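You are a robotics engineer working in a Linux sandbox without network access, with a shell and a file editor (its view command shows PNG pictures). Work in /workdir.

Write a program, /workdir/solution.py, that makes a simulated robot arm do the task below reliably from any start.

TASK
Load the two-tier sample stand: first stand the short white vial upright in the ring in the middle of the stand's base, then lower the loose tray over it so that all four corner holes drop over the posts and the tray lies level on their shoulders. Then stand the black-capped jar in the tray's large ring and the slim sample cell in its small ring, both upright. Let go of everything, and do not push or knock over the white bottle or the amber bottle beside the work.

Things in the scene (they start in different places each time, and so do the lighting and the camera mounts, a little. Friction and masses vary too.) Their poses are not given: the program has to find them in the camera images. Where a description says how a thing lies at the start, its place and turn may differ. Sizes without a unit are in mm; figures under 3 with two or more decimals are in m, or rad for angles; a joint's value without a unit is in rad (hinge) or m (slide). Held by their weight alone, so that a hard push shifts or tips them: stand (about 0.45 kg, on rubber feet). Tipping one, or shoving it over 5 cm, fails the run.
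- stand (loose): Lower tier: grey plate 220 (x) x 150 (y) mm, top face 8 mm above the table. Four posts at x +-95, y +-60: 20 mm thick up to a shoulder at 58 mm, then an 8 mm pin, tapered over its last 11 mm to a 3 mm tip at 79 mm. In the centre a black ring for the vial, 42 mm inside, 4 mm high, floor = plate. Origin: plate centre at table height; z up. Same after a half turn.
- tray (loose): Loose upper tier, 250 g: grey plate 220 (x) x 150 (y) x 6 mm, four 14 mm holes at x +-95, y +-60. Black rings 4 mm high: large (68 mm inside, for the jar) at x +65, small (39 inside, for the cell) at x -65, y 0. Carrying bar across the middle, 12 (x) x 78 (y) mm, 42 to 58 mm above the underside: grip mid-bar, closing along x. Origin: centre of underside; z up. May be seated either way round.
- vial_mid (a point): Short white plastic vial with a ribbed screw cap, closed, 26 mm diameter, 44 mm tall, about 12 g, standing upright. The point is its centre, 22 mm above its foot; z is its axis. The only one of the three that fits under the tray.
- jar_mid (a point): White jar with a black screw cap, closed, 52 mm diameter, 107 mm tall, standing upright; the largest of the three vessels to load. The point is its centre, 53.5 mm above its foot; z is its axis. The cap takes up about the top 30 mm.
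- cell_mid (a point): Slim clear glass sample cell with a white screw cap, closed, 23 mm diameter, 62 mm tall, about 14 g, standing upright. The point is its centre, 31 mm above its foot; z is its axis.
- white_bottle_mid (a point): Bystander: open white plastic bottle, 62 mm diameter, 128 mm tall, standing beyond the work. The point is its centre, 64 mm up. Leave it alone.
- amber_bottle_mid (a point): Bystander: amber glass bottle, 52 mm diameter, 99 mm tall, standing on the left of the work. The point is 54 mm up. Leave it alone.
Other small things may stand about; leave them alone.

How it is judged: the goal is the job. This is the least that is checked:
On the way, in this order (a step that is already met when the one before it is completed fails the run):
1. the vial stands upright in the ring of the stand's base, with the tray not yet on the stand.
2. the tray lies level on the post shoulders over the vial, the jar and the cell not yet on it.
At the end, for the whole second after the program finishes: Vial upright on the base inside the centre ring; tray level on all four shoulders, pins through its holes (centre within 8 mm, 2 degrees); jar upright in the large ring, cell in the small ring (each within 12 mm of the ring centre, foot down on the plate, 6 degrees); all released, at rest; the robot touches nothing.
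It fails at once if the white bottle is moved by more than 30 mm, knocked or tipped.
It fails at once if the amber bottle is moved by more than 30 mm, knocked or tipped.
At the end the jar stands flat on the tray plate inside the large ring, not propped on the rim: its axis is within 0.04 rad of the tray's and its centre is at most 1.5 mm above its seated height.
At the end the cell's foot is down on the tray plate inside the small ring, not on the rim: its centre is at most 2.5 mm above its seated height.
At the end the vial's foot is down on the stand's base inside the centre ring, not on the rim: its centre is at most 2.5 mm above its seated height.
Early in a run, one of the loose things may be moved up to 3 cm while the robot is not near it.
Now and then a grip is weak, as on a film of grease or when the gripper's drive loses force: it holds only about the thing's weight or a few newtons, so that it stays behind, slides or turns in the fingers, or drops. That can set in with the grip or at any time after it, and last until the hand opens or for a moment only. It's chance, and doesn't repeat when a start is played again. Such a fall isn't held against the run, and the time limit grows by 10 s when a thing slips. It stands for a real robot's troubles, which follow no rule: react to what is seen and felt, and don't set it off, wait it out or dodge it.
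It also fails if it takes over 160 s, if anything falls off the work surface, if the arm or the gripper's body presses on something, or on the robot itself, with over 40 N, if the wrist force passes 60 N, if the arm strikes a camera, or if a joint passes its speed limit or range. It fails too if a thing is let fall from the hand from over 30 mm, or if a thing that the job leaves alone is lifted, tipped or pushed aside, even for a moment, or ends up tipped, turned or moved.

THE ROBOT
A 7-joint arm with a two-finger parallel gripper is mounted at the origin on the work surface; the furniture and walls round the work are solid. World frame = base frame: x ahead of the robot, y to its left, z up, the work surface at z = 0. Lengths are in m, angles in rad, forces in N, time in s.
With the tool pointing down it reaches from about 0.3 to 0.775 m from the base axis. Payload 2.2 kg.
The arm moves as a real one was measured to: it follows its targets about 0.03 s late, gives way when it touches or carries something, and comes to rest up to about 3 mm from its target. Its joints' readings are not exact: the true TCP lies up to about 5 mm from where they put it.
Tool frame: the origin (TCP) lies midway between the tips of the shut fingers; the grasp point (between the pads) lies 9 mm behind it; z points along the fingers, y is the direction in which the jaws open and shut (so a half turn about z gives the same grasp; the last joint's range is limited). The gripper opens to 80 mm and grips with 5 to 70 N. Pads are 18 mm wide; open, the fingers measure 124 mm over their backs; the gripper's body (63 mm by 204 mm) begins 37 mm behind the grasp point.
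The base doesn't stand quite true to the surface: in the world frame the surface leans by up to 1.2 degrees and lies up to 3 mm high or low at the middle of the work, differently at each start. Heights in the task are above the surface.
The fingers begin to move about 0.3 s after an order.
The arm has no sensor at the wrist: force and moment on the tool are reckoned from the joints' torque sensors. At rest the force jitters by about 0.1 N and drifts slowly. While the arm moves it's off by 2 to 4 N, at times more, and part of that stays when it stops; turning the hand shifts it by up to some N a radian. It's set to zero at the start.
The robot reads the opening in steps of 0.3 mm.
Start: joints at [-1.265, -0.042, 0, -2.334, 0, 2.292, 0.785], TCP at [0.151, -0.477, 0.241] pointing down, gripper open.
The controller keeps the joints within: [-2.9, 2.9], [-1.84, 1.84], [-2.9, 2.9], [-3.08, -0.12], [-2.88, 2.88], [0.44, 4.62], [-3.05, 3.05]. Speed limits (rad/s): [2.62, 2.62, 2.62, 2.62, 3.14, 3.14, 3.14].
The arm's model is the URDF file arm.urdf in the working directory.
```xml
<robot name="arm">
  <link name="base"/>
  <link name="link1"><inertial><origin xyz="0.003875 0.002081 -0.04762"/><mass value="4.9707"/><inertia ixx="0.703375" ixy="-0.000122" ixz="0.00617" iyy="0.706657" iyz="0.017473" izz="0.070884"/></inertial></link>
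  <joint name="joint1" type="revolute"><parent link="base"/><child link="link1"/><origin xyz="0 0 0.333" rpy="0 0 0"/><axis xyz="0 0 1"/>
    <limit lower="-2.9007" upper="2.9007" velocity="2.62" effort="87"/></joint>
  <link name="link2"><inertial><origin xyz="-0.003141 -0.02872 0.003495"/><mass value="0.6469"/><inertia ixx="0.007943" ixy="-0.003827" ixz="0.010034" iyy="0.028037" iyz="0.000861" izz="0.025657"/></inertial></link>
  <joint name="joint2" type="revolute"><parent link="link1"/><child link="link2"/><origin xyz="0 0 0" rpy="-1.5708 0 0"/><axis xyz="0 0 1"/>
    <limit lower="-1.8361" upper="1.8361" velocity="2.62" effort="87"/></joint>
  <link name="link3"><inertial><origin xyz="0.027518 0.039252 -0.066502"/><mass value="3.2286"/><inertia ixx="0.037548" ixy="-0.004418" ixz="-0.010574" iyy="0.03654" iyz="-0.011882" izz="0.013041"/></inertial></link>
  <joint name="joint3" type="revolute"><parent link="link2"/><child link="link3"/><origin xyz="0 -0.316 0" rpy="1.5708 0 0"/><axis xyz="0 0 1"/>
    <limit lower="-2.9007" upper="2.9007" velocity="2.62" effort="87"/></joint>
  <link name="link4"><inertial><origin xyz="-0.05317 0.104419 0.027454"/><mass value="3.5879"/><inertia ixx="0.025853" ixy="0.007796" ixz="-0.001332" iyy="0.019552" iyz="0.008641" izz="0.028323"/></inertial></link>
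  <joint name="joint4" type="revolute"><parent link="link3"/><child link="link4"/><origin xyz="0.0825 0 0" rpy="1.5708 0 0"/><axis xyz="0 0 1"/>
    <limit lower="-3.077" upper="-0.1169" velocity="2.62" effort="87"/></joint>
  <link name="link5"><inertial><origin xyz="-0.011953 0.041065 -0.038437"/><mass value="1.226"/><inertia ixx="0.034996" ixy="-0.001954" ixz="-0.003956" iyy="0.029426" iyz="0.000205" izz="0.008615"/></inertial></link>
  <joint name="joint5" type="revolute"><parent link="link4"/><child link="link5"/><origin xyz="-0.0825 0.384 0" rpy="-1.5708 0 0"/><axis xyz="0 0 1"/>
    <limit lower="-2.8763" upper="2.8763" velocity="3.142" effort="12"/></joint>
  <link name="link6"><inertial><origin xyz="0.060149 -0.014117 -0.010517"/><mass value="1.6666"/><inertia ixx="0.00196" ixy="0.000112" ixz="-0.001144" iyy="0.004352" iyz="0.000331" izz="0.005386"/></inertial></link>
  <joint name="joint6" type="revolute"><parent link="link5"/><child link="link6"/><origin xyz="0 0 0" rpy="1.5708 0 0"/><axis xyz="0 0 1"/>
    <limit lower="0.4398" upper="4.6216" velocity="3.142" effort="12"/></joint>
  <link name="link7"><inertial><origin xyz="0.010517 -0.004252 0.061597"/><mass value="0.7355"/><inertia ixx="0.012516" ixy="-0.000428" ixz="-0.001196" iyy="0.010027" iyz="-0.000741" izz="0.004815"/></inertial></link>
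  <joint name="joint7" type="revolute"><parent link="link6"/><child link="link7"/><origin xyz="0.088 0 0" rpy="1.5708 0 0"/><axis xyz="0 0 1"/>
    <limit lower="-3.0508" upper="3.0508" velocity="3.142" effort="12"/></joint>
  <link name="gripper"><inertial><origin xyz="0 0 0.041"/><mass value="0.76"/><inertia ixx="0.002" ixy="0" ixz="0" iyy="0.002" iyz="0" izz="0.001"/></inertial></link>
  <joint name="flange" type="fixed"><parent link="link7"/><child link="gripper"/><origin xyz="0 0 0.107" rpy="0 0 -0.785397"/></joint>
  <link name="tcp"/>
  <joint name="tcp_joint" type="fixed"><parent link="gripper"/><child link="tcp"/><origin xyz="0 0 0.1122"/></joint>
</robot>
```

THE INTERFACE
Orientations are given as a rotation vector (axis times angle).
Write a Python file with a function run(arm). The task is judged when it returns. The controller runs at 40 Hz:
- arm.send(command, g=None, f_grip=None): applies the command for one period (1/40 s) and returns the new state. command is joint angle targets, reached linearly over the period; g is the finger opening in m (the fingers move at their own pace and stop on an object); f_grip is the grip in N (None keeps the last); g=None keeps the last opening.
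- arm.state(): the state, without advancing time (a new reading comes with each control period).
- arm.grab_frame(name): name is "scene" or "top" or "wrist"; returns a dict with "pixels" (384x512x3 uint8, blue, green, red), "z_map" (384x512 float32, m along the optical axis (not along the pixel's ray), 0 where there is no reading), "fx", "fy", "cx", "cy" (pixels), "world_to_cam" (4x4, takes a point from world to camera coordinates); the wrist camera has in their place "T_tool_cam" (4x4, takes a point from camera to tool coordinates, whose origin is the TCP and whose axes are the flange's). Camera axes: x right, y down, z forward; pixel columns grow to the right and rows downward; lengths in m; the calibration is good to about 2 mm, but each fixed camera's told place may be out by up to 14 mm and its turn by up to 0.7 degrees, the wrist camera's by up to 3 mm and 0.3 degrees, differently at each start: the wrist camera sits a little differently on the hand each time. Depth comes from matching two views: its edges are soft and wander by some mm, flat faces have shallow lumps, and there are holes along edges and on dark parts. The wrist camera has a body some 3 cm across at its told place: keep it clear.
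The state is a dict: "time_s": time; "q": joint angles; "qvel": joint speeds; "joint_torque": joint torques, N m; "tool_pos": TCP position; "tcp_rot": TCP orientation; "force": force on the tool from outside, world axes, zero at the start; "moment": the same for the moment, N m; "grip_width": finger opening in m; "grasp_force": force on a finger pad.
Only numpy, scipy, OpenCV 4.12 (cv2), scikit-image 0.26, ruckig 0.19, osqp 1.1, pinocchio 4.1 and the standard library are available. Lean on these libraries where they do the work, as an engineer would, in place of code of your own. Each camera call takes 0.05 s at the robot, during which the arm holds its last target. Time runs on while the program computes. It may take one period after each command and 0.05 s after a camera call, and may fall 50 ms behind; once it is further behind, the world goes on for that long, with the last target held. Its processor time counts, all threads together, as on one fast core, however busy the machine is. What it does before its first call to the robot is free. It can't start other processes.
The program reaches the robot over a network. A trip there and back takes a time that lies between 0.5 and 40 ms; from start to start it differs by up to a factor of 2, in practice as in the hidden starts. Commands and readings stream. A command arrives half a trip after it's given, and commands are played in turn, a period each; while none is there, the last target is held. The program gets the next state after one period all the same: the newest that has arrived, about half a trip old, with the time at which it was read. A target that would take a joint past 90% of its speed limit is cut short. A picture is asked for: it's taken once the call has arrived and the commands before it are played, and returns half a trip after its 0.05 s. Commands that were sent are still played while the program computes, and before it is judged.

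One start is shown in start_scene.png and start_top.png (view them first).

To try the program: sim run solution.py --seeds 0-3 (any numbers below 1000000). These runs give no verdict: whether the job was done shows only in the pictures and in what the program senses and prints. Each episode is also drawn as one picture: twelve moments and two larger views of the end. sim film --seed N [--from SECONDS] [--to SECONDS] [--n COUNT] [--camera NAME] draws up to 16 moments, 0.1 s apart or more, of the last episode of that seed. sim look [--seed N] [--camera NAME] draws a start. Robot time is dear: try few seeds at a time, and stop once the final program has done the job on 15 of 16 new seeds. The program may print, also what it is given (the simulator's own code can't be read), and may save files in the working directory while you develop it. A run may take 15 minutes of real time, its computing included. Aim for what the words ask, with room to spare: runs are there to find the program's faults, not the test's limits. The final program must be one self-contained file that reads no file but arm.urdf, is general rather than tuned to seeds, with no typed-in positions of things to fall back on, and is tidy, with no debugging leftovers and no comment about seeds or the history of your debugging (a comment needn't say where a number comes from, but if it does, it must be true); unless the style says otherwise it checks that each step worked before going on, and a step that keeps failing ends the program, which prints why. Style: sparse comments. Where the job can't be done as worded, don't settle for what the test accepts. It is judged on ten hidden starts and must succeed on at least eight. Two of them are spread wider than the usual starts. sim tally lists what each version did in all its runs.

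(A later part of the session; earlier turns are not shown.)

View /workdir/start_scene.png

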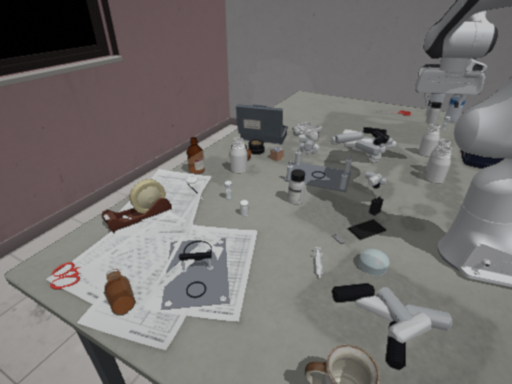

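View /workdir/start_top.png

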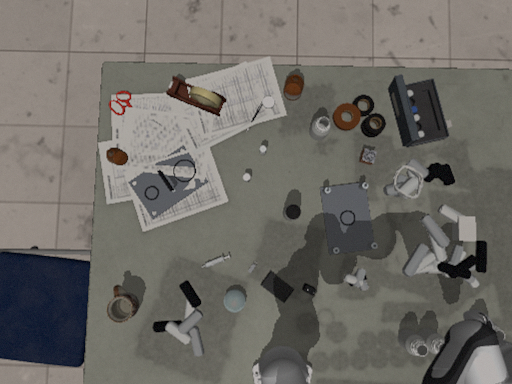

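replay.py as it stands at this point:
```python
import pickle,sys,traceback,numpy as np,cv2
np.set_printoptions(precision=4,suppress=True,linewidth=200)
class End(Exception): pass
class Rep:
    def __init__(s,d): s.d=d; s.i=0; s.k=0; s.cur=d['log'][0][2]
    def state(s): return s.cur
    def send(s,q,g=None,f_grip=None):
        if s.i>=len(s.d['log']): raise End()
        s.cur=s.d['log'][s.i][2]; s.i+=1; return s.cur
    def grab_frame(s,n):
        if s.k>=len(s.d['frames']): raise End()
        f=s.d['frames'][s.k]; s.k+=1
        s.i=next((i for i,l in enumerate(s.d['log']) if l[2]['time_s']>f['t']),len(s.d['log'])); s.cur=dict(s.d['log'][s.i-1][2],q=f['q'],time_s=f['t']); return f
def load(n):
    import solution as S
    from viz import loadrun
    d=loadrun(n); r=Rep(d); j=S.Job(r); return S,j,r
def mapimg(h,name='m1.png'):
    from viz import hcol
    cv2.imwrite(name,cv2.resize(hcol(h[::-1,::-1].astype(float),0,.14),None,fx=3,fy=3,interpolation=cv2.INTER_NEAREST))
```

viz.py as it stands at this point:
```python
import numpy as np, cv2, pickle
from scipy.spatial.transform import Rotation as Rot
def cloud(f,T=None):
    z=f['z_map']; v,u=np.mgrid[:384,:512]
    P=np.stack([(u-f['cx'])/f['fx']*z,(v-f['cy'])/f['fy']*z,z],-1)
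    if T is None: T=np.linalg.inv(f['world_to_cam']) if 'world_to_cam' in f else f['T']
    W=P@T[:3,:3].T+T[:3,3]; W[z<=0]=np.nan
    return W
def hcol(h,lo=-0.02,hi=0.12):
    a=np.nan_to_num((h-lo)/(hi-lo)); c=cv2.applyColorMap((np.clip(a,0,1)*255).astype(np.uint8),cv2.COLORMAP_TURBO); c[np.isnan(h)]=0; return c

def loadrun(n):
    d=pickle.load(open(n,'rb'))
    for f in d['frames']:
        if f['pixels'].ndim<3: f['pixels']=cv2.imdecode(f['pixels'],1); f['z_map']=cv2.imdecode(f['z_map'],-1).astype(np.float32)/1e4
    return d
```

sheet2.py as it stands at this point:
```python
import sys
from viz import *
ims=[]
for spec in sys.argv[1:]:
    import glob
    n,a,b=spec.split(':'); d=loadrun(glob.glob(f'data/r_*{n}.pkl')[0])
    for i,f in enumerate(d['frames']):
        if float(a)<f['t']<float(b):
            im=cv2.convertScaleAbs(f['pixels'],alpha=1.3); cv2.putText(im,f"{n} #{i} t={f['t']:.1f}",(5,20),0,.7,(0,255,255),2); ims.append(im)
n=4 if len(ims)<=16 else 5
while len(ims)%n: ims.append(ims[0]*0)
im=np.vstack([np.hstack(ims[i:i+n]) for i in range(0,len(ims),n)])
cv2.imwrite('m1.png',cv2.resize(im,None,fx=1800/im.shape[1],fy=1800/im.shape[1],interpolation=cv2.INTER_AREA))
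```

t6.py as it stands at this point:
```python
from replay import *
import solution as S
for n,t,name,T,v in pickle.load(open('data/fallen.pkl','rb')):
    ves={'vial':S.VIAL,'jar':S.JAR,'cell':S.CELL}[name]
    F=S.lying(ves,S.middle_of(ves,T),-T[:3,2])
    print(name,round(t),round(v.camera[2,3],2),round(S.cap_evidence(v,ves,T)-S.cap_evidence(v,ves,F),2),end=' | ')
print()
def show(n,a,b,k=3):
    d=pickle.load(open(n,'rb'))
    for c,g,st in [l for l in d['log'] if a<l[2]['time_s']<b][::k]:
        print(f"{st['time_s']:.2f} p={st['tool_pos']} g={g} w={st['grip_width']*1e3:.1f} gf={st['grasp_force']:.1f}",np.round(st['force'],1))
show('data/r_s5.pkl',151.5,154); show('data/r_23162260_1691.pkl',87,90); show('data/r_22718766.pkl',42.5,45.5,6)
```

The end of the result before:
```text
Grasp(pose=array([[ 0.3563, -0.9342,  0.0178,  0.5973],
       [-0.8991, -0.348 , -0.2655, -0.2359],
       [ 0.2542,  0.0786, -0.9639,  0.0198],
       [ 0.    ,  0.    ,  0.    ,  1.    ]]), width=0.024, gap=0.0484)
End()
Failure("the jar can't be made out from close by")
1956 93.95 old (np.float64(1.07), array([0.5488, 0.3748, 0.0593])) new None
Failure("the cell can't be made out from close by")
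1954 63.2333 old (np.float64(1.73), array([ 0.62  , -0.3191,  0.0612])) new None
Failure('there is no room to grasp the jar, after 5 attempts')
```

```bash
cd /workdir; rm -f data/r_*.pkl queue/*; sim run dev.py --seeds 11-18 | grep -v "^  printed\|^    {}"
```

```text
seed 11: ran (67.69 s, 3.6 s of it while the program computed)
  peaks (forces smoothed over 0.04 s; joint_speed as a share of its limit): {'wrist_N': 4.87, 'joint_speed': 0.7}
    /workdir/data/r_23971390_2117.pkl
     23.2 s: the vial stands 1.9 mm from its ring's centre
     40.2 s: the tray lies on the shoulders
     52.3 s: the jar stands 1.4 mm from its ring's centre
     64.8 s: the cell stands 0.5 mm from its ring's centre
     66.2 s: the stand is loaded
seed 12: ran (69.36 s, 3.78 s of it while the program computed)
  peaks (forces smoothed over 0.04 s; joint_speed as a share of its limit): {'wrist_N': 5.4, 'joint_speed': 0.77}
    /workdir/data/r_23971779_2119.pkl
     24.1 s: the vial stands 1.4 mm from its ring's centre
     40.1 s: the tray lies on the shoulders
     52.9 s: the jar stands 1.5 mm from its ring's centre
     66.3 s: the cell stands 1.2 mm from its ring's centre
     67.8 s: the stand is loaded
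seed 13: ran (69.8 s, 3.54 s of it while the program computed)
  peaks (forces smoothed over 0.04 s; joint_speed as a share of its limit): {'wrist_N': 4.67, 'joint_speed': 0.75}
    /workdir/data/r_23971653_2121.pkl
       WEAK vial t=18.52 since=4.93 gf=12.6 z=0.053
     21.9 s: the vial stands 0.5 mm from its ring's centre
     39.8 s: the tray lies on the shoulders
     52.7 s: the jar stands 1.5 mm from its ring's centre
     66.8 s: the cell stands 0.4 mm from its ring's centre
     68.3 s: the stand is loaded
seed 14: ran (67.15 s, 3.62 s of it while the program computed)
  peaks (forces smoothed over 0.04 s; joint_speed as a share of its limit): {'wrist_N': 5.5, 'joint_speed': 0.76}
    /workdir/data/r_23971688_2118.pkl
     21.9 s: the vial stands 2.0 mm from its ring's centre
     38.1 s: the tray lies on the shoulders
     50.4 s: the jar stands 2.7 mm from its ring's centre
     64.2 s: the cell stands 1.1 mm from its ring's centre
     65.6 s: the stand is loaded
seed 15: ran (68.09 s, 3.49 s of it while the program computed)
  peaks (forces smoothed over 0.04 s; joint_speed as a share of its limit): {'wrist_N': 5.79, 'joint_speed': 0.76}
    /workdir/data/r_24085323_2151.pkl
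     20.4 s: the vial stands 1.1 mm from its ring's centre
     37.8 s: the tray lies on the shoulders
     51.7 s: the jar stands 2.0 mm from its ring's centre
     65.2 s: the cell stands 2.3 mm from its ring's centre
     66.6 s: the stand is loaded
seed 16: ran (65.42 s, 3.49 s of it while the program computed)
  peaks (forces smoothed over 0.04 s; joint_speed as a share of its limit): {'wrist_N': 5.32, 'joint_speed': 0.76}
    /workdir/data/r_24090846_2159.pkl
     20.7 s: the vial stands 0.6 mm from its ring's centre
     38.1 s: the tray lies on the shoulders
     50.7 s: the jar stands 0.9 mm from its ring's centre
     62.6 s: the cell stands 0.8 mm from its ring's centre
     63.9 s: the stand is loaded
seed 17: ran (67.47 s, 3.16 s of it while the program computed)
  peaks (forces smoothed over 0.04 s; joint_speed as a share of its limit): {'wrist_N': 4.7, 'joint_speed': 0.45}
    /workdir/data/r_24091326_2162.pkl
     20.5 s: the way to the vial's ring was not clear
     31.8 s: the way to the vial's ring was not clear
     43.2 s: the way to the vial's ring was not clear
     54.6 s: the way to the vial's ring was not clear
     66.0 s: the way to the vial's ring was not clear
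    Traceback (most recent call last):
      File "/workdir/dev.py", line 31, in run
        try: r.job.run()
             ~~~~~~~~~^^
      File "solution.py", line 911, in run
        self.attempt(self.load, VIAL)
        ~~~~~~~~~~~~^^^^^^^^^^^^^^^^^
      File "solution.py", line 928, in attempt
        raise Failure(f"{why}, after {ATTEMPTS} attempts")
    Failure: the way to the vial's ring was not clear, after 5 attempts
seed 18: ran (67.19 s, 3.38 s of it while the program computed)
  peaks (forces smoothed over 0.04 s; joint_speed as a share of its limit): {'wrist_N': 5.3, 'joint_speed': 0.76}
    /workdir/data/r_24092919_2165.pkl
     21.4 s: the vial stands 1.1 mm from its ring's centre
     38.5 s: the tray lies on the shoulders
     51.6 s: the jar stands 1.0 mm from its ring's centre
       WEAK cell t=57.03 since=1.19 gf=16.8 z=0.079
     64.3 s: the cell stands 5.1 mm from its ring's centre
     65.7 s: the stand is loaded
seed 11 drawn, picture: /workdir/pics/film_27_11.png
seed 12 drawn, picture: /workdir/pics/film_27_12.png
seed 13 drawn, picture: /workdir/pics/film_27_13.png
seed 14 drawn, picture: /workdir/pics/film_27_14.png
seed 15 drawn, picture: /workdir/pics/film_27_15.png
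seed 16 drawn, picture: /workdir/pics/film_27_16.png
seed 17 drawn, picture: /workdir/pics/film_27_17.png
seed 18 drawn, picture: /workdir/pics/film_27_18.png
8 run
```

```bash
cd /workdir; cat > t9.py <<'E'
from replay import *
import glob
from viz import hcol,loadrun
S,j,r=load(glob.glob('data/r_*2162.pkl')[0])
oc=j.choose
def ch(poses,shape,terrain,costs=0.):
    res=oc(poses,shape,terrain,costs)
    if res is None:
        P=np.array([S.apply(T,shape) for T in poses]); print('none',r.cur['time_s'],terrain.room(P),[j.robot.solve(S.raised(T,.1)) is not None for T in poses], poses[0][:3,3], j.scene.stand)
        for p in P[:8]:
            h=S.grown(terrain.obstacles,.004)[S.cells(p)]; bad=(h>0)&(p[:,2]<h+.004); print(bad.sum(),p[bad][:2].ravel(),h[bad][:2])
        mapimg(terrain.heights,'m2.png'); raise End()
    return res
j.choose=ch
try: j.run()
except Exception as e: print(repr(e))
for n,a,b in (('2121',18.3,20.3),('2165',56.9,62.5)):
    d=loadrun(glob.glob(f'data/r_*{n}.pkl')[0])
    for c,g,st in [l for l in d['log'] if a<l[2]['time_s']<b][::8]:
        print(f"{st['time_s']:.2f} p={st['tool_pos']} g={g} w={st['grip_width']*1e3:.1f} gf={st['grasp_force']:.1f}",np.round(st['force'],1))
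E
python3 t9.py; python3 sheet2.py 2162:0:21 2165:54:67
```

View /workdir/m1.png

View /workdir/m2.png

```text
none 14.1333 [0 0 0 0 0 0 0 0 0 0 0 0 0 0 0 0 0 0 0 0 0 0 0 0 0 0 0 0 0 0 0 0 0 0 0 0] [True, True, True, True, True, True, True, True, True, True, True, True, True, True, True, True, True, False, False, False, False, True, True, True, True, True, True, True, True, True, True, True, True, True, True, True] [ 0.5535 -0.2882  0.0338] [[-0.9972 -0.0753  0.0011  0.5535]
 [ 0.0753 -0.9972 -0.0005 -0.2882]
 [ 0.0011 -0.0004  1.      0.0007]
 [ 0.      0.      0.      1.    ]]
335 [ 0.5426 -0.376   0.0859  0.5425 -0.376   0.0799] [0.1257 0.1257]
374 [ 0.5465 -0.3621  0.0859  0.5465 -0.3621  0.0799] [0.1241 0.1241]
367 [ 0.5536 -0.3521  0.0859  0.5536 -0.3521  0.0799] [0.1256 0.1256]
347 [ 0.5572 -0.3422  0.0859  0.5572 -0.3422  0.0799] [0.1282 0.1282]
227 [ 0.5621 -0.337   0.0859  0.5621 -0.337   0.0799] [0.1242 0.1242]
155 [ 0.5654 -0.3318  0.0859  0.5653 -0.3318  0.0799] [0.1266 0.1266]
119 [ 0.5673 -0.3271  0.0859  0.5673 -0.3271  0.0799] [0.1167 0.1167]
72 [ 0.5681 -0.3231  0.0799  0.5738 -0.3241  0.0859] [0.0763 0.1194]
End()
18.32 p=[0.4698 0.4457 0.0532] g=0.0 w=23.9 gf=40.0 [ 2.1 -2.3  0.2]
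18.52 p=[0.4697 0.4457 0.0534] g=0.0 w=23.9 gf=30.0 [ 2.4 -2.7 -0. ]
18.72 p=[0.469  0.445  0.0512] g=0.0 w=23.4 gf=70.0 [ 3.5 -3.5  0.2]
18.92 p=[0.4689 0.4449 0.0471] g=0.0 w=23.4 gf=70.0 [ 3.8 -2.3  0.8]
19.12 p=[0.4689 0.4449 0.0437] g=0.0 w=23.4 gf=70.0 [ 3.9 -3.6  0.4]
19.32 p=[0.4694 0.4453 0.0436] g=0.0 w=23.4 gf=70.0 [ 3.6 -4.3  4.3]
19.52 p=[0.4694 0.4454 0.0437] g=0.0484 w=23.6 gf=40.0 [ 3.7 -3.6  2.5]
19.72 p=[0.4694 0.4454 0.0437] g=0.0484 w=23.6 gf=40.0 [ 3.7 -3.5  2.3]
19.92 p=[0.4693 0.4452 0.043 ] g=0.0484 w=38.6 gf=0.0 [ 3.3 -3.4  1.1]
20.12 p=[0.4693 0.4452 0.043 ] g=0.0484 w=48.1 gf=0.0 [ 3.7 -3.5  0.9]
56.91 p=[0.6273 0.064  0.0784] g=0.0 w=20.8 gf=40.0 [ 3.1 -5.7  0.5]
57.11 p=[0.6281 0.0641 0.0811] g=0.0 w=22.0 gf=3.0 [ 3.1 -5.8 -1.4]
57.31 p=[0.6289 0.0642 0.115 ] g=0.0 w=20.3 gf=70.0 [ 2.8 -5.9 -0.3]
57.51 p=[0.6263 0.0639 0.1638] g=0.0 w=20.3 gf=70.0 [ 3.3 -5.  -0.7]
57.71 p=[0.6252 0.0638 0.1841] g=0.0 w=20.3 gf=70.0 [ 2.1 -6.   1.1]
57.91 p=[0.6248 0.0638 0.1828] g=0.0 w=20.3 gf=70.0 [ 2.5 -5.7  0.1]
58.11 p=[0.6233 0.0774 0.1828] g=0.0 w=20.3 gf=70.0 [ 3.3 -6.6 -1.1]
58.31 p=[0.6144 0.129  0.1823] g=0.0 w=20.3 gf=70.0 [ 4.  -5.6  0.4]
58.51 p=[0.5971 0.1877 0.1826] g=0.0 w=20.3 gf=70.0 [ 1.9 -4.8 -0.8]
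58.71 p=[0.5755 0.242  0.1826] g=0.0 w=20.3 gf=70.0 [ 2.4 -4.8  0.2]
58.91 p=[0.5546 0.2835 0.1827] g=0.0 w=20.3 gf=70.0 [ 0.7 -2.8 -0.2]
59.11 p=[0.5502 0.2908 0.1827] g=0.0 w=20.3 gf=70.0 [ 1.1 -6.  -0.1]
59.31 p=[0.5507 0.2898 0.1827] g=0.0 w=20.3 gf=70.0 [ 0.8 -5.5 -0.1]
59.63 p=[0.5503 0.2898 0.1826] g=0.0 w=20.3 gf=70.0 [ 1.  -5.8 -0.3]
59.83 p=[0.5492 0.2897 0.1824] g=0.0 w=20.3 gf=70.0 [ 2.1 -6.2  0.3]
60.03 p=[0.548  0.2892 0.1655] g=0.0 w=20.3 gf=70.0 [ 2.  -3.8  1.4]
60.23 p=[0.5492 0.2899 0.1334] g=0.0 w=20.3 gf=70.0 [ 1.5 -5.   0.3]
60.43 p=[0.5501 0.2904 0.1309] g=0.0 w=20.3 gf=70.0 [ 1.  -3.8 -0.8]
60.63 p=[0.5501 0.2904 0.1314] g=0.0 w=20.3 gf=70.0 [ 0.8 -3.9 -1. ]
60.83 p=[0.5497 0.2902 0.1309] g=0.0 w=20.3 gf=70.0 [ 0.9 -4.  -0.1]
61.03 p=[0.5493 0.2899 0.1268] g=0.0 w=20.3 gf=70.0 [ 0.8 -4.6 -0.1]
61.23 p=[0.5494 0.2898 0.1234] g=0.0 w=20.3 gf=70.0 [ 1.1 -4.   0.8]
61.43 p=[0.5494 0.2898 0.1197] g=0.0 w=20.3 gf=70.0 [ 0.4 -4.1 -0. ]
61.63 p=[0.5499 0.2899 0.1173] g=0.0 w=20.3 gf=70.0 [ 0.8 -3.9  3.1]
61.83 p=[0.5501 0.2899 0.1172] g=0.0 w=20.3 gf=70.0 [ 0.6 -4.2  4.2]
62.03 p=[0.5508 0.2901 0.1181] g=0.0456 w=20.6 gf=39.9 [ 2.2 -3.7  1.2]
62.23 p=[0.5507 0.2901 0.118 ] g=0.0456 w=20.6 gf=39.9 [ 1.8 -4.   3.3]
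62.43 p=[0.5498 0.2897 0.1162] g=0.0456 w=35.3 gf=0.0 [ 1.9 -3.4  0.7]
```

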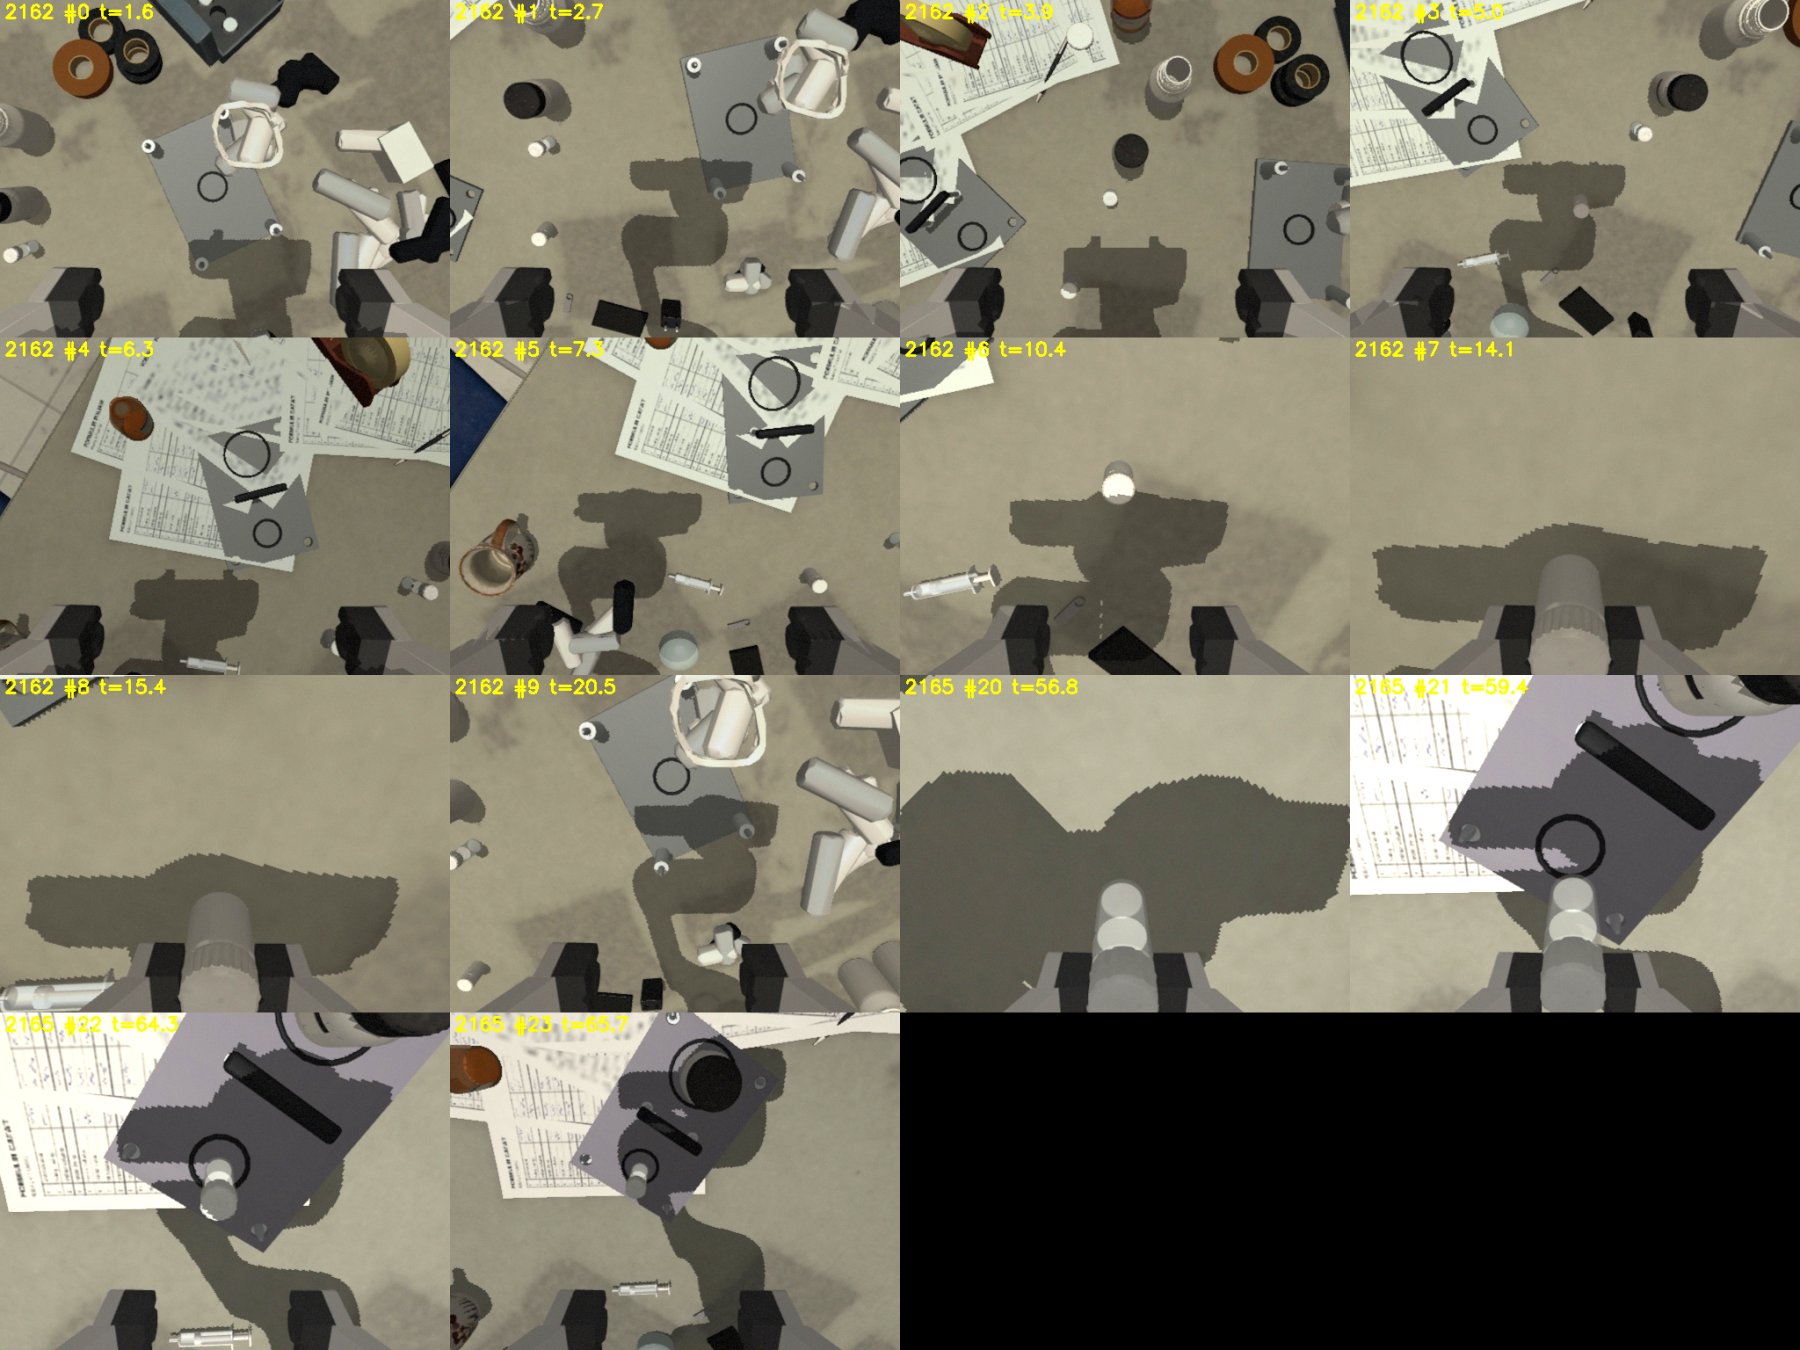

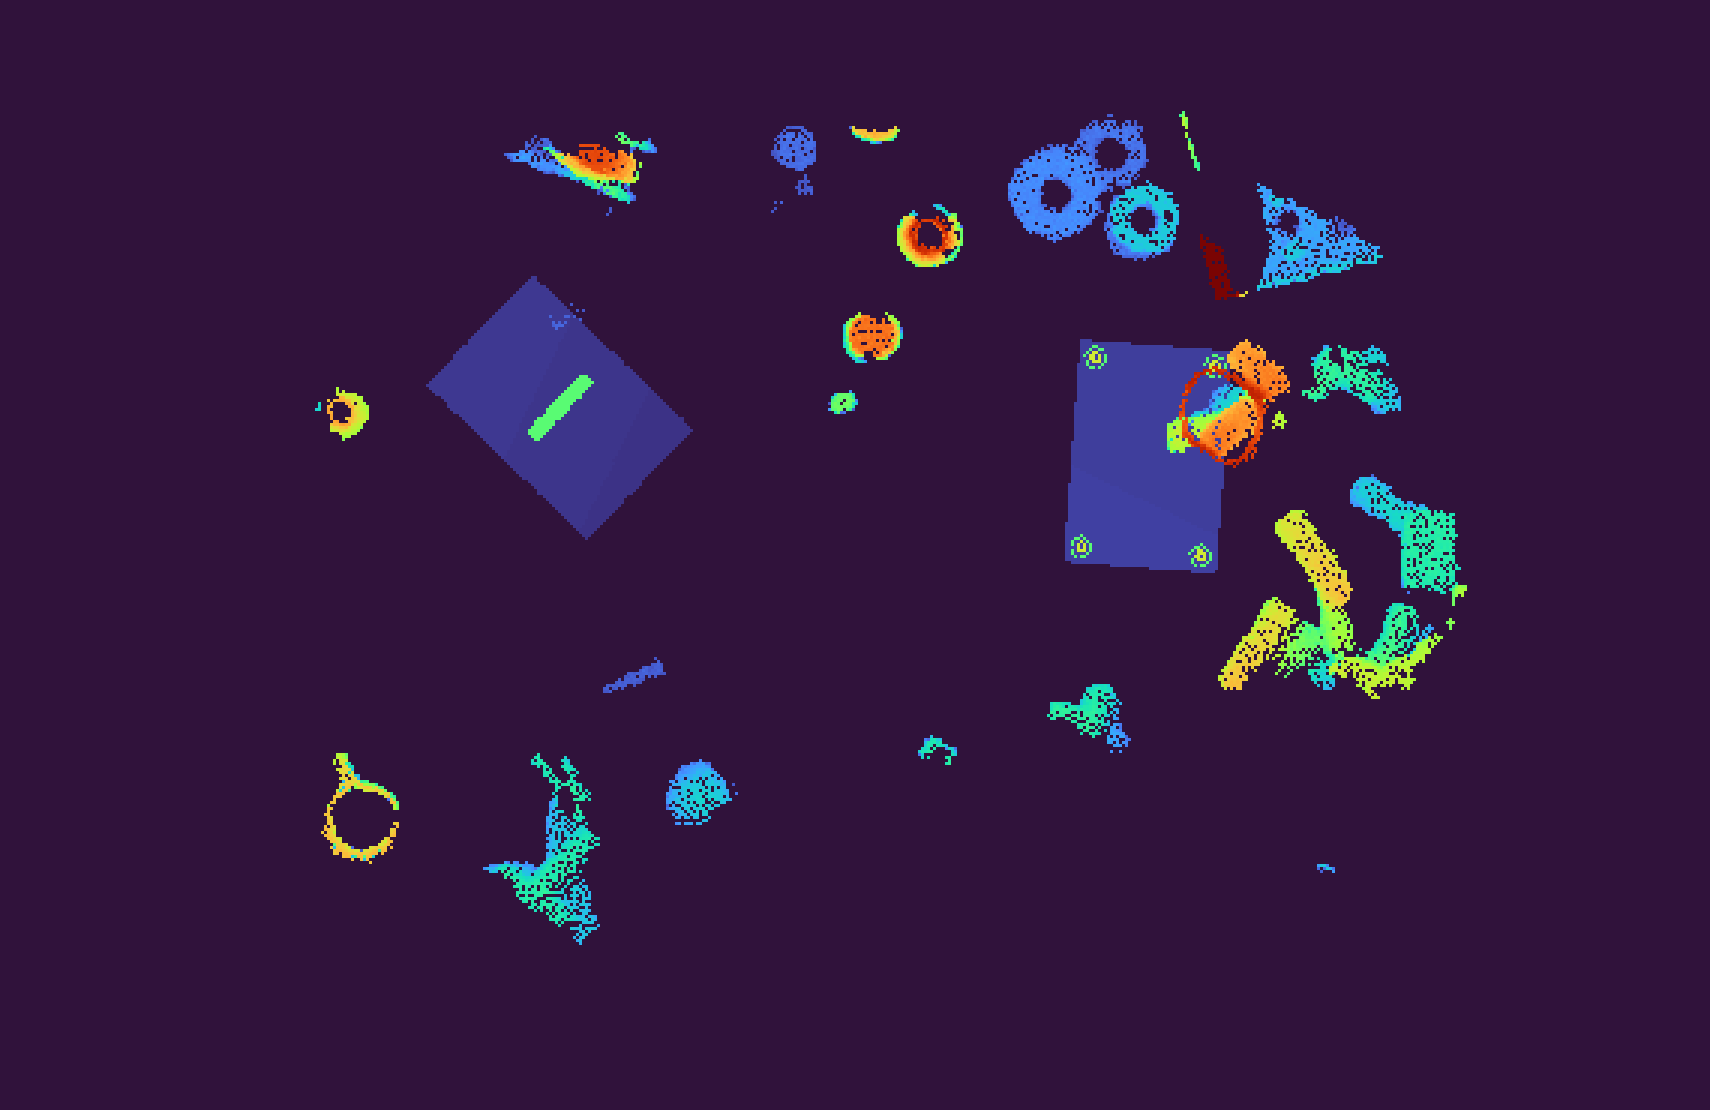

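```bash
cd /workdir; cat > t10.py <<'E'
from replay import *
import glob
for n in glob.glob('data/r_*.pkl'):
  S,j,r=load(n); print(n)
  if n.endswith('2165.pkl'):
    om=S.measure_held
    def mh(view,v,held,floor):
        T=om(view,v,held,floor); print(r.cur['time_s'],v.name,T[:3,3],np.degrees(S.pin.log3((T@S.inv(held))[:3,:3])),T is held); return T
    S.measure_held=mh
    ot=j.track_seat
    def ts(view,v):
        ok=ot(view,v); print('   seat',r.cur['time_s'],ok,j.seat_of(v)[:3,3], j.scene.vessels[v][:3,3]); return ok
    j.track_seat=ts
    try: j.run()
    except Exception as e: print(repr(e))
    print(j.scene.vessels[S.CELL][:3,3]); S.measure_held=om
  fz=np.array([l[2]['force'][2] for l in r.d['log']]); z=np.array([l[2]['tool_pos'][2] for l in r.d['log']])
  ex=[(np.mean(fz[i-1:i+1])-np.median(fz[max(0,i-20):i+1])) for i in range(2,len(fz)) if z[i]-z[i-1]<-.001]
  print('  max rise in free descent',max(ex))
E
python3 t10.py; rm pics/look_*; for s in $(seq 100 147); do sim look --seed $s --camera top | cut -d' ' -f2; done > looks.txt; python3 -c "
import cv2,numpy as np
L=open('looks.txt').read().split(); ims=[]
for k,p in enumerate(L):
    im=cv2.imread(p)[90:300,90:450].copy(); cv2.putText(im,str(100+k),(3,18),0,.6,(0,255,255),2); ims.append(im)
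cv2.imwrite('m1.png',np.vstack([np.hstack(ims[i:i+6]) for i in range(0,48,6)]))"
```

View /workdir/m1.png

```text
data/r_23971688_2118.pkl
  max rise in free descent 3.845421945134294
data/r_24092919_2165.pkl
14.2333 vial [-0.0011  0.      0.025 ] [-0.      0.2614 -0.    ] False
 24.5 s: the grip on the vial was weak, so it was put back
   seat 21.35 True [0.6163 0.2764 0.0087] [0.6561 0.0192 0.0007]
   seat 23.0667 True [0.6169 0.2752 0.0087] [0.6156 0.2757 0.0092]
 23.1 s: the vial stands 1.4 mm from its ring's centre
 29.0 s: no clear way to the stand's posts was seen
 38.5 s: no clear way to the stand's posts was seen
 43.8 s: no clear way to the stand's posts was seen
 51.6 s: no clear way to the stand's posts was seen
 53.1 s: no clear way to the stand's posts was seen
Failure("no clear way to the stand's posts was seen, after 5 attempts")
[ 0.6281  0.0647 -0.0008]
  max rise in free descent 4.012726119149898
data/r_24090846_2159.pkl
  max rise in free descent 3.9258643082772555
data/r_23971390_2117.pkl
  max rise in free descent 3.5135572250347784
data/r_24091326_2162.pkl
  max rise in free descent 4.337335797772295
data/r_23971653_2121.pkl
  max rise in free descent 3.928260565706856
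data/r_23971779_2119.pkl
  max rise in free descent 4.4148218634168925
data/r_24085323_2151.pkl
  max rise in free descent 4.8971427128982885
```

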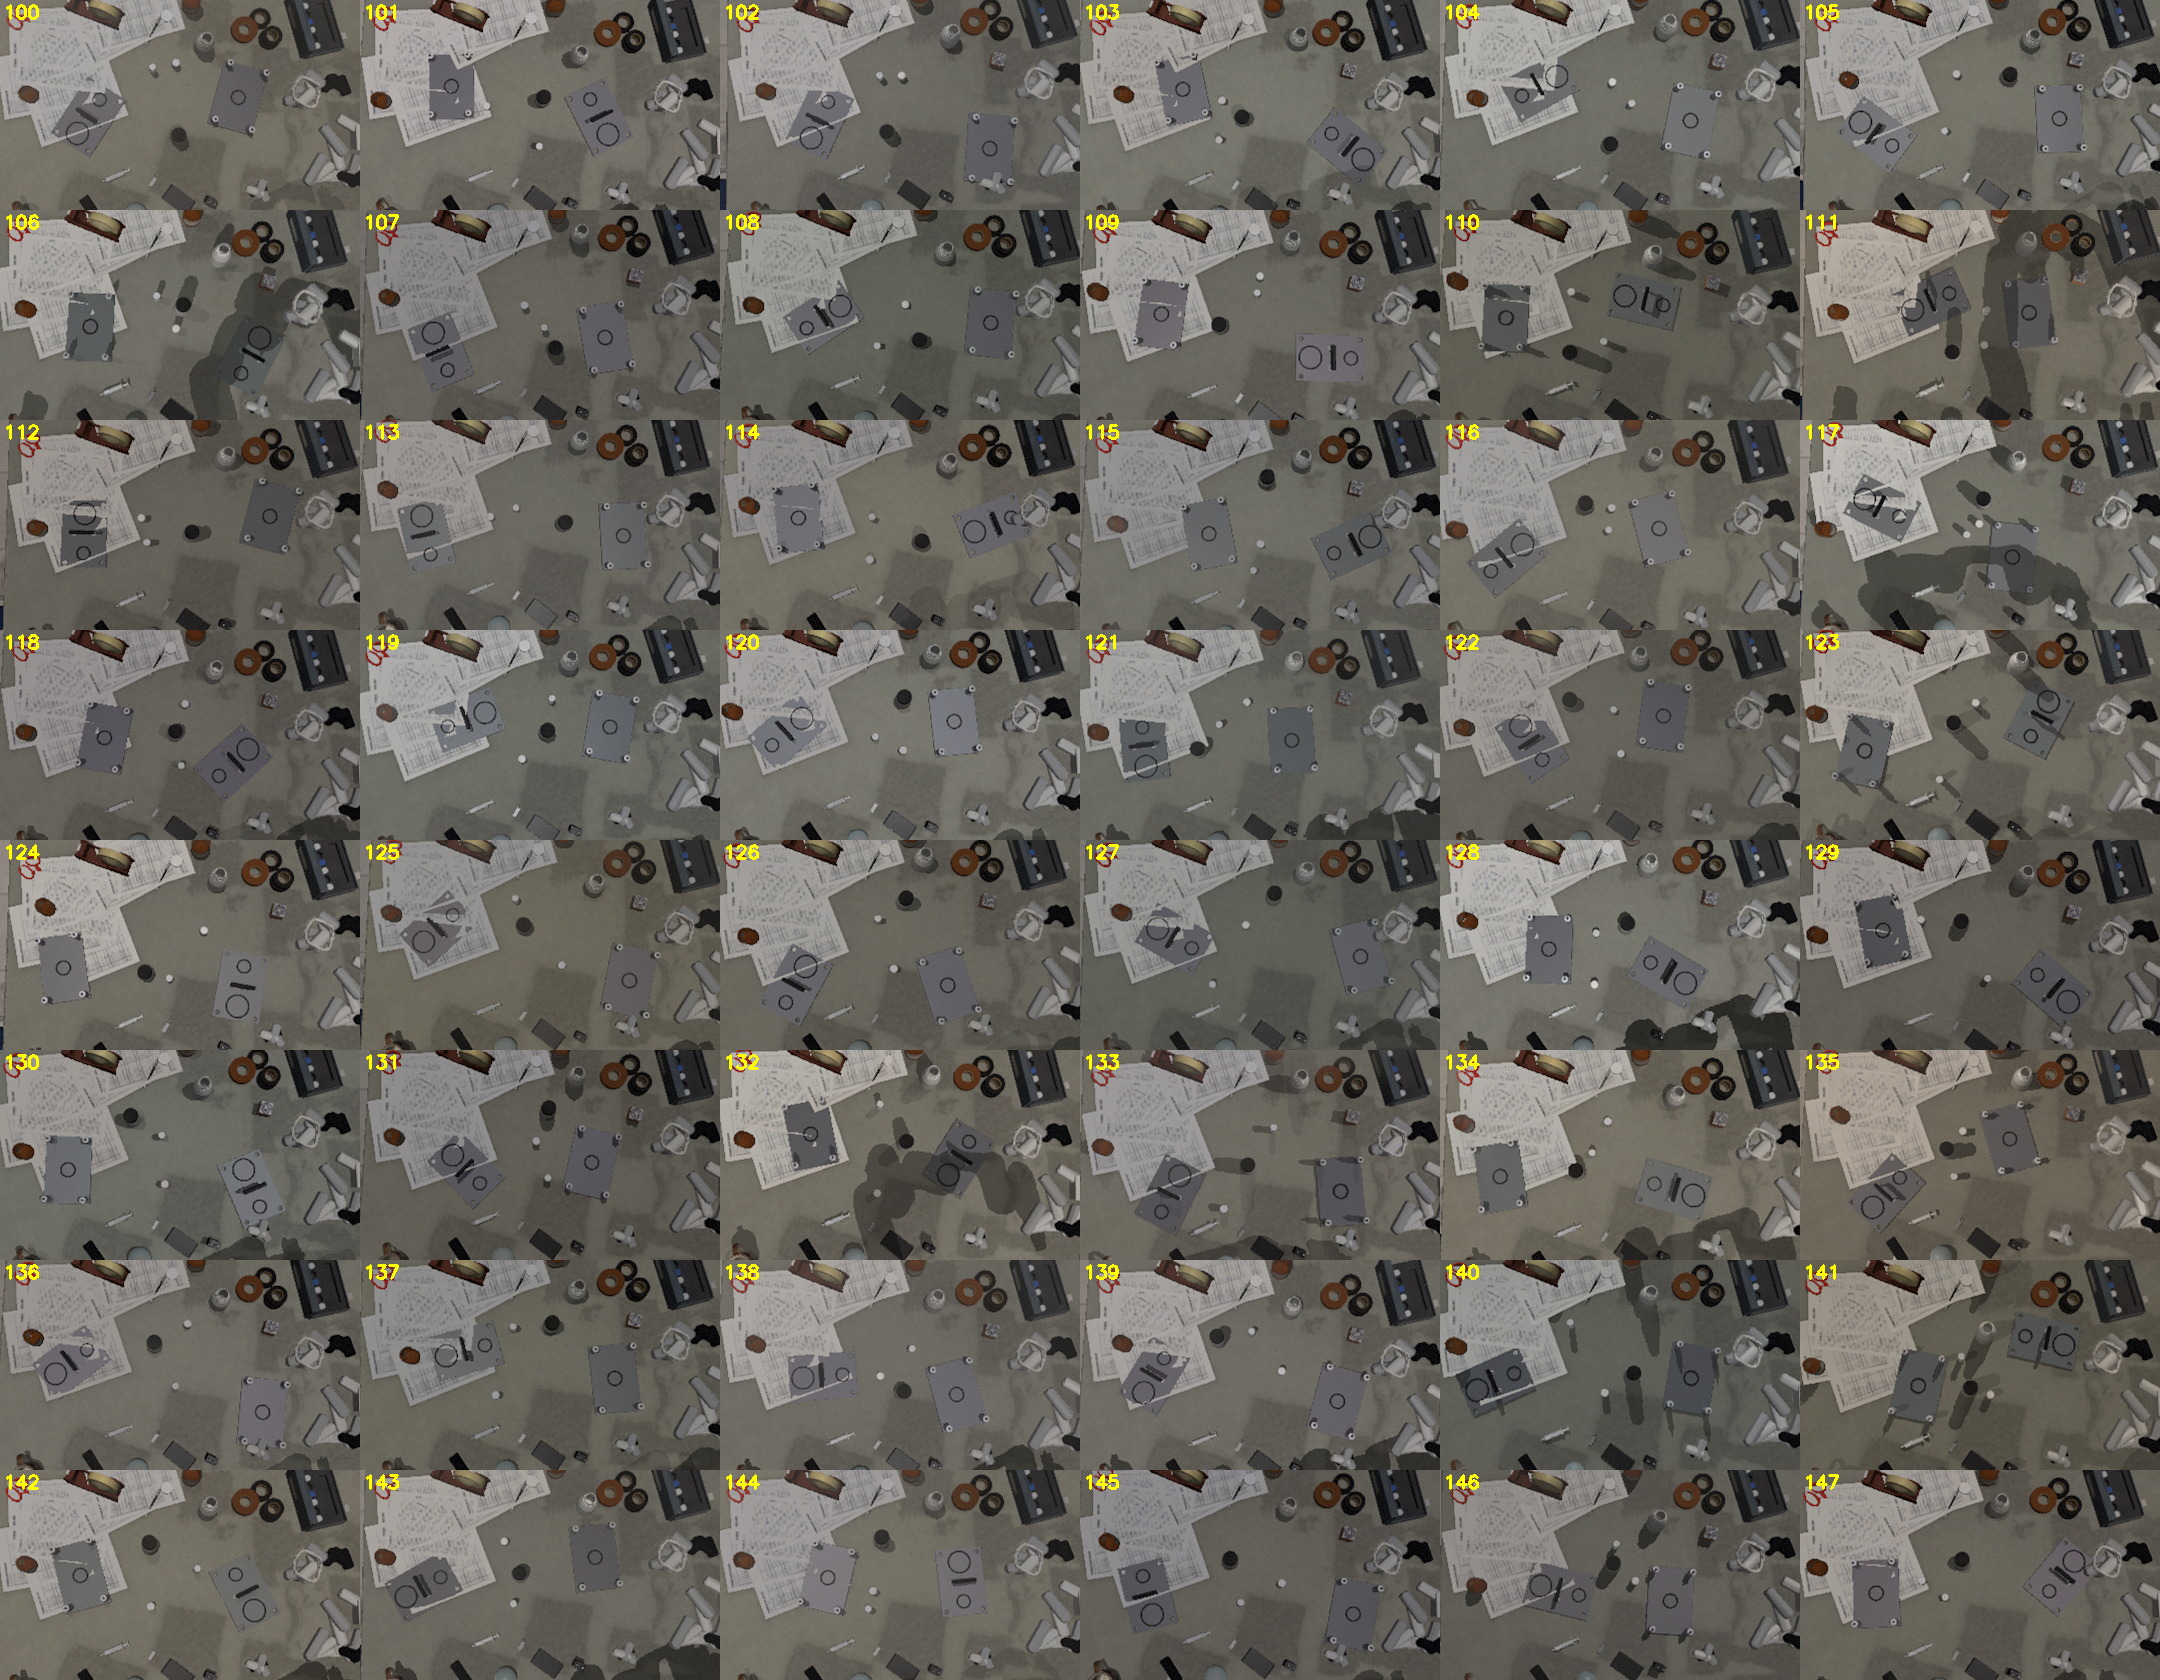

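```bash
cd /workdir; cat > t11.py <<'E'
from replay import *
import glob,probe1,solution as S
from viz import loadrun
d=loadrun(glob.glob('data/r_*2165.pkl')[0]); V=lambda i: S.View(d['frames'][i],d['base']@probe1.fk(d['frames'][i]['q']),d['mount'])
v_=S.CELL; h=S.inv(S.grip_on(v_,0,0))
for i in (20,21):
    v=V(i); T=S.measure_held(v,v_,h,S.apply(v.tool@h,np.zeros(3))[2]-.018); print(T[:3,3],np.degrees(S.pin.log3((T@S.inv(h))[:3,:3])))
    p=S.apply(S.inv(v.tool),v.cloud(1)); p=p[(S.vessel_gap(p,v_,T)<.004)&(p[:,0]>.008)|((p[:,2]>.005)&(S.vessel_gap(p,v_,T)<.004))]
    T2,a=S.refine_vessel(p,v_,T); print('  5dof',T2[:3,3],T2[:3,2],a)
for i in (18,21,22,23):
    v=V(i); f=S.find_tray_on(v,S.pose(v.aim(.064)),.2); print(i,f and (f[0],S.apply(f[1],np.array([-.065,0,.006]))),v.tool[:3,3],np.degrees(S.yaw_of(v.tool)))
    if i>21: print([T[:3,3] for s,T in S.find_upright(v,v_,v.points[...,2]-.064)])
E
python3 t11.py
```

```text
[-0.0014 -0.      0.0421] [ 0.     -0.8055 -0.    ]
  5dof [-0.0015 -0.0001  0.042 ] [ 0.0179 -0.0042 -0.9998] 1.0
[-0.0014 -0.      0.0471] [-0.     -0.8117 -0.    ]
  5dof [-0.0015  0.0003  0.0474] [ 0.0169 -0.0076 -0.9998] 0.9978021978021978
18 (np.float64(2.400394306864057), array([0.5529, 0.2904, 0.0649])) [0.6789 0.2579 0.2555] 69.87730646444295
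21 (np.float64(1.812472597190312), array([0.5517, 0.2905, 0.0643])) [0.554  0.2904 0.176 ] 19.931944661062758
22 (np.float64(1.676933170216424), array([0.5517, 0.2905, 0.0643])) [0.5519 0.2895 0.2093] 19.9010603817702
[array([0.547 , 0.2891, 0.0638])]
23 (np.float64(2.0364083085741314), array([0.552 , 0.2906, 0.0649])) [0.6148 0.2739 0.3589] 19.876268138285123
[array([0.5475, 0.2918, 0.0641])]
```

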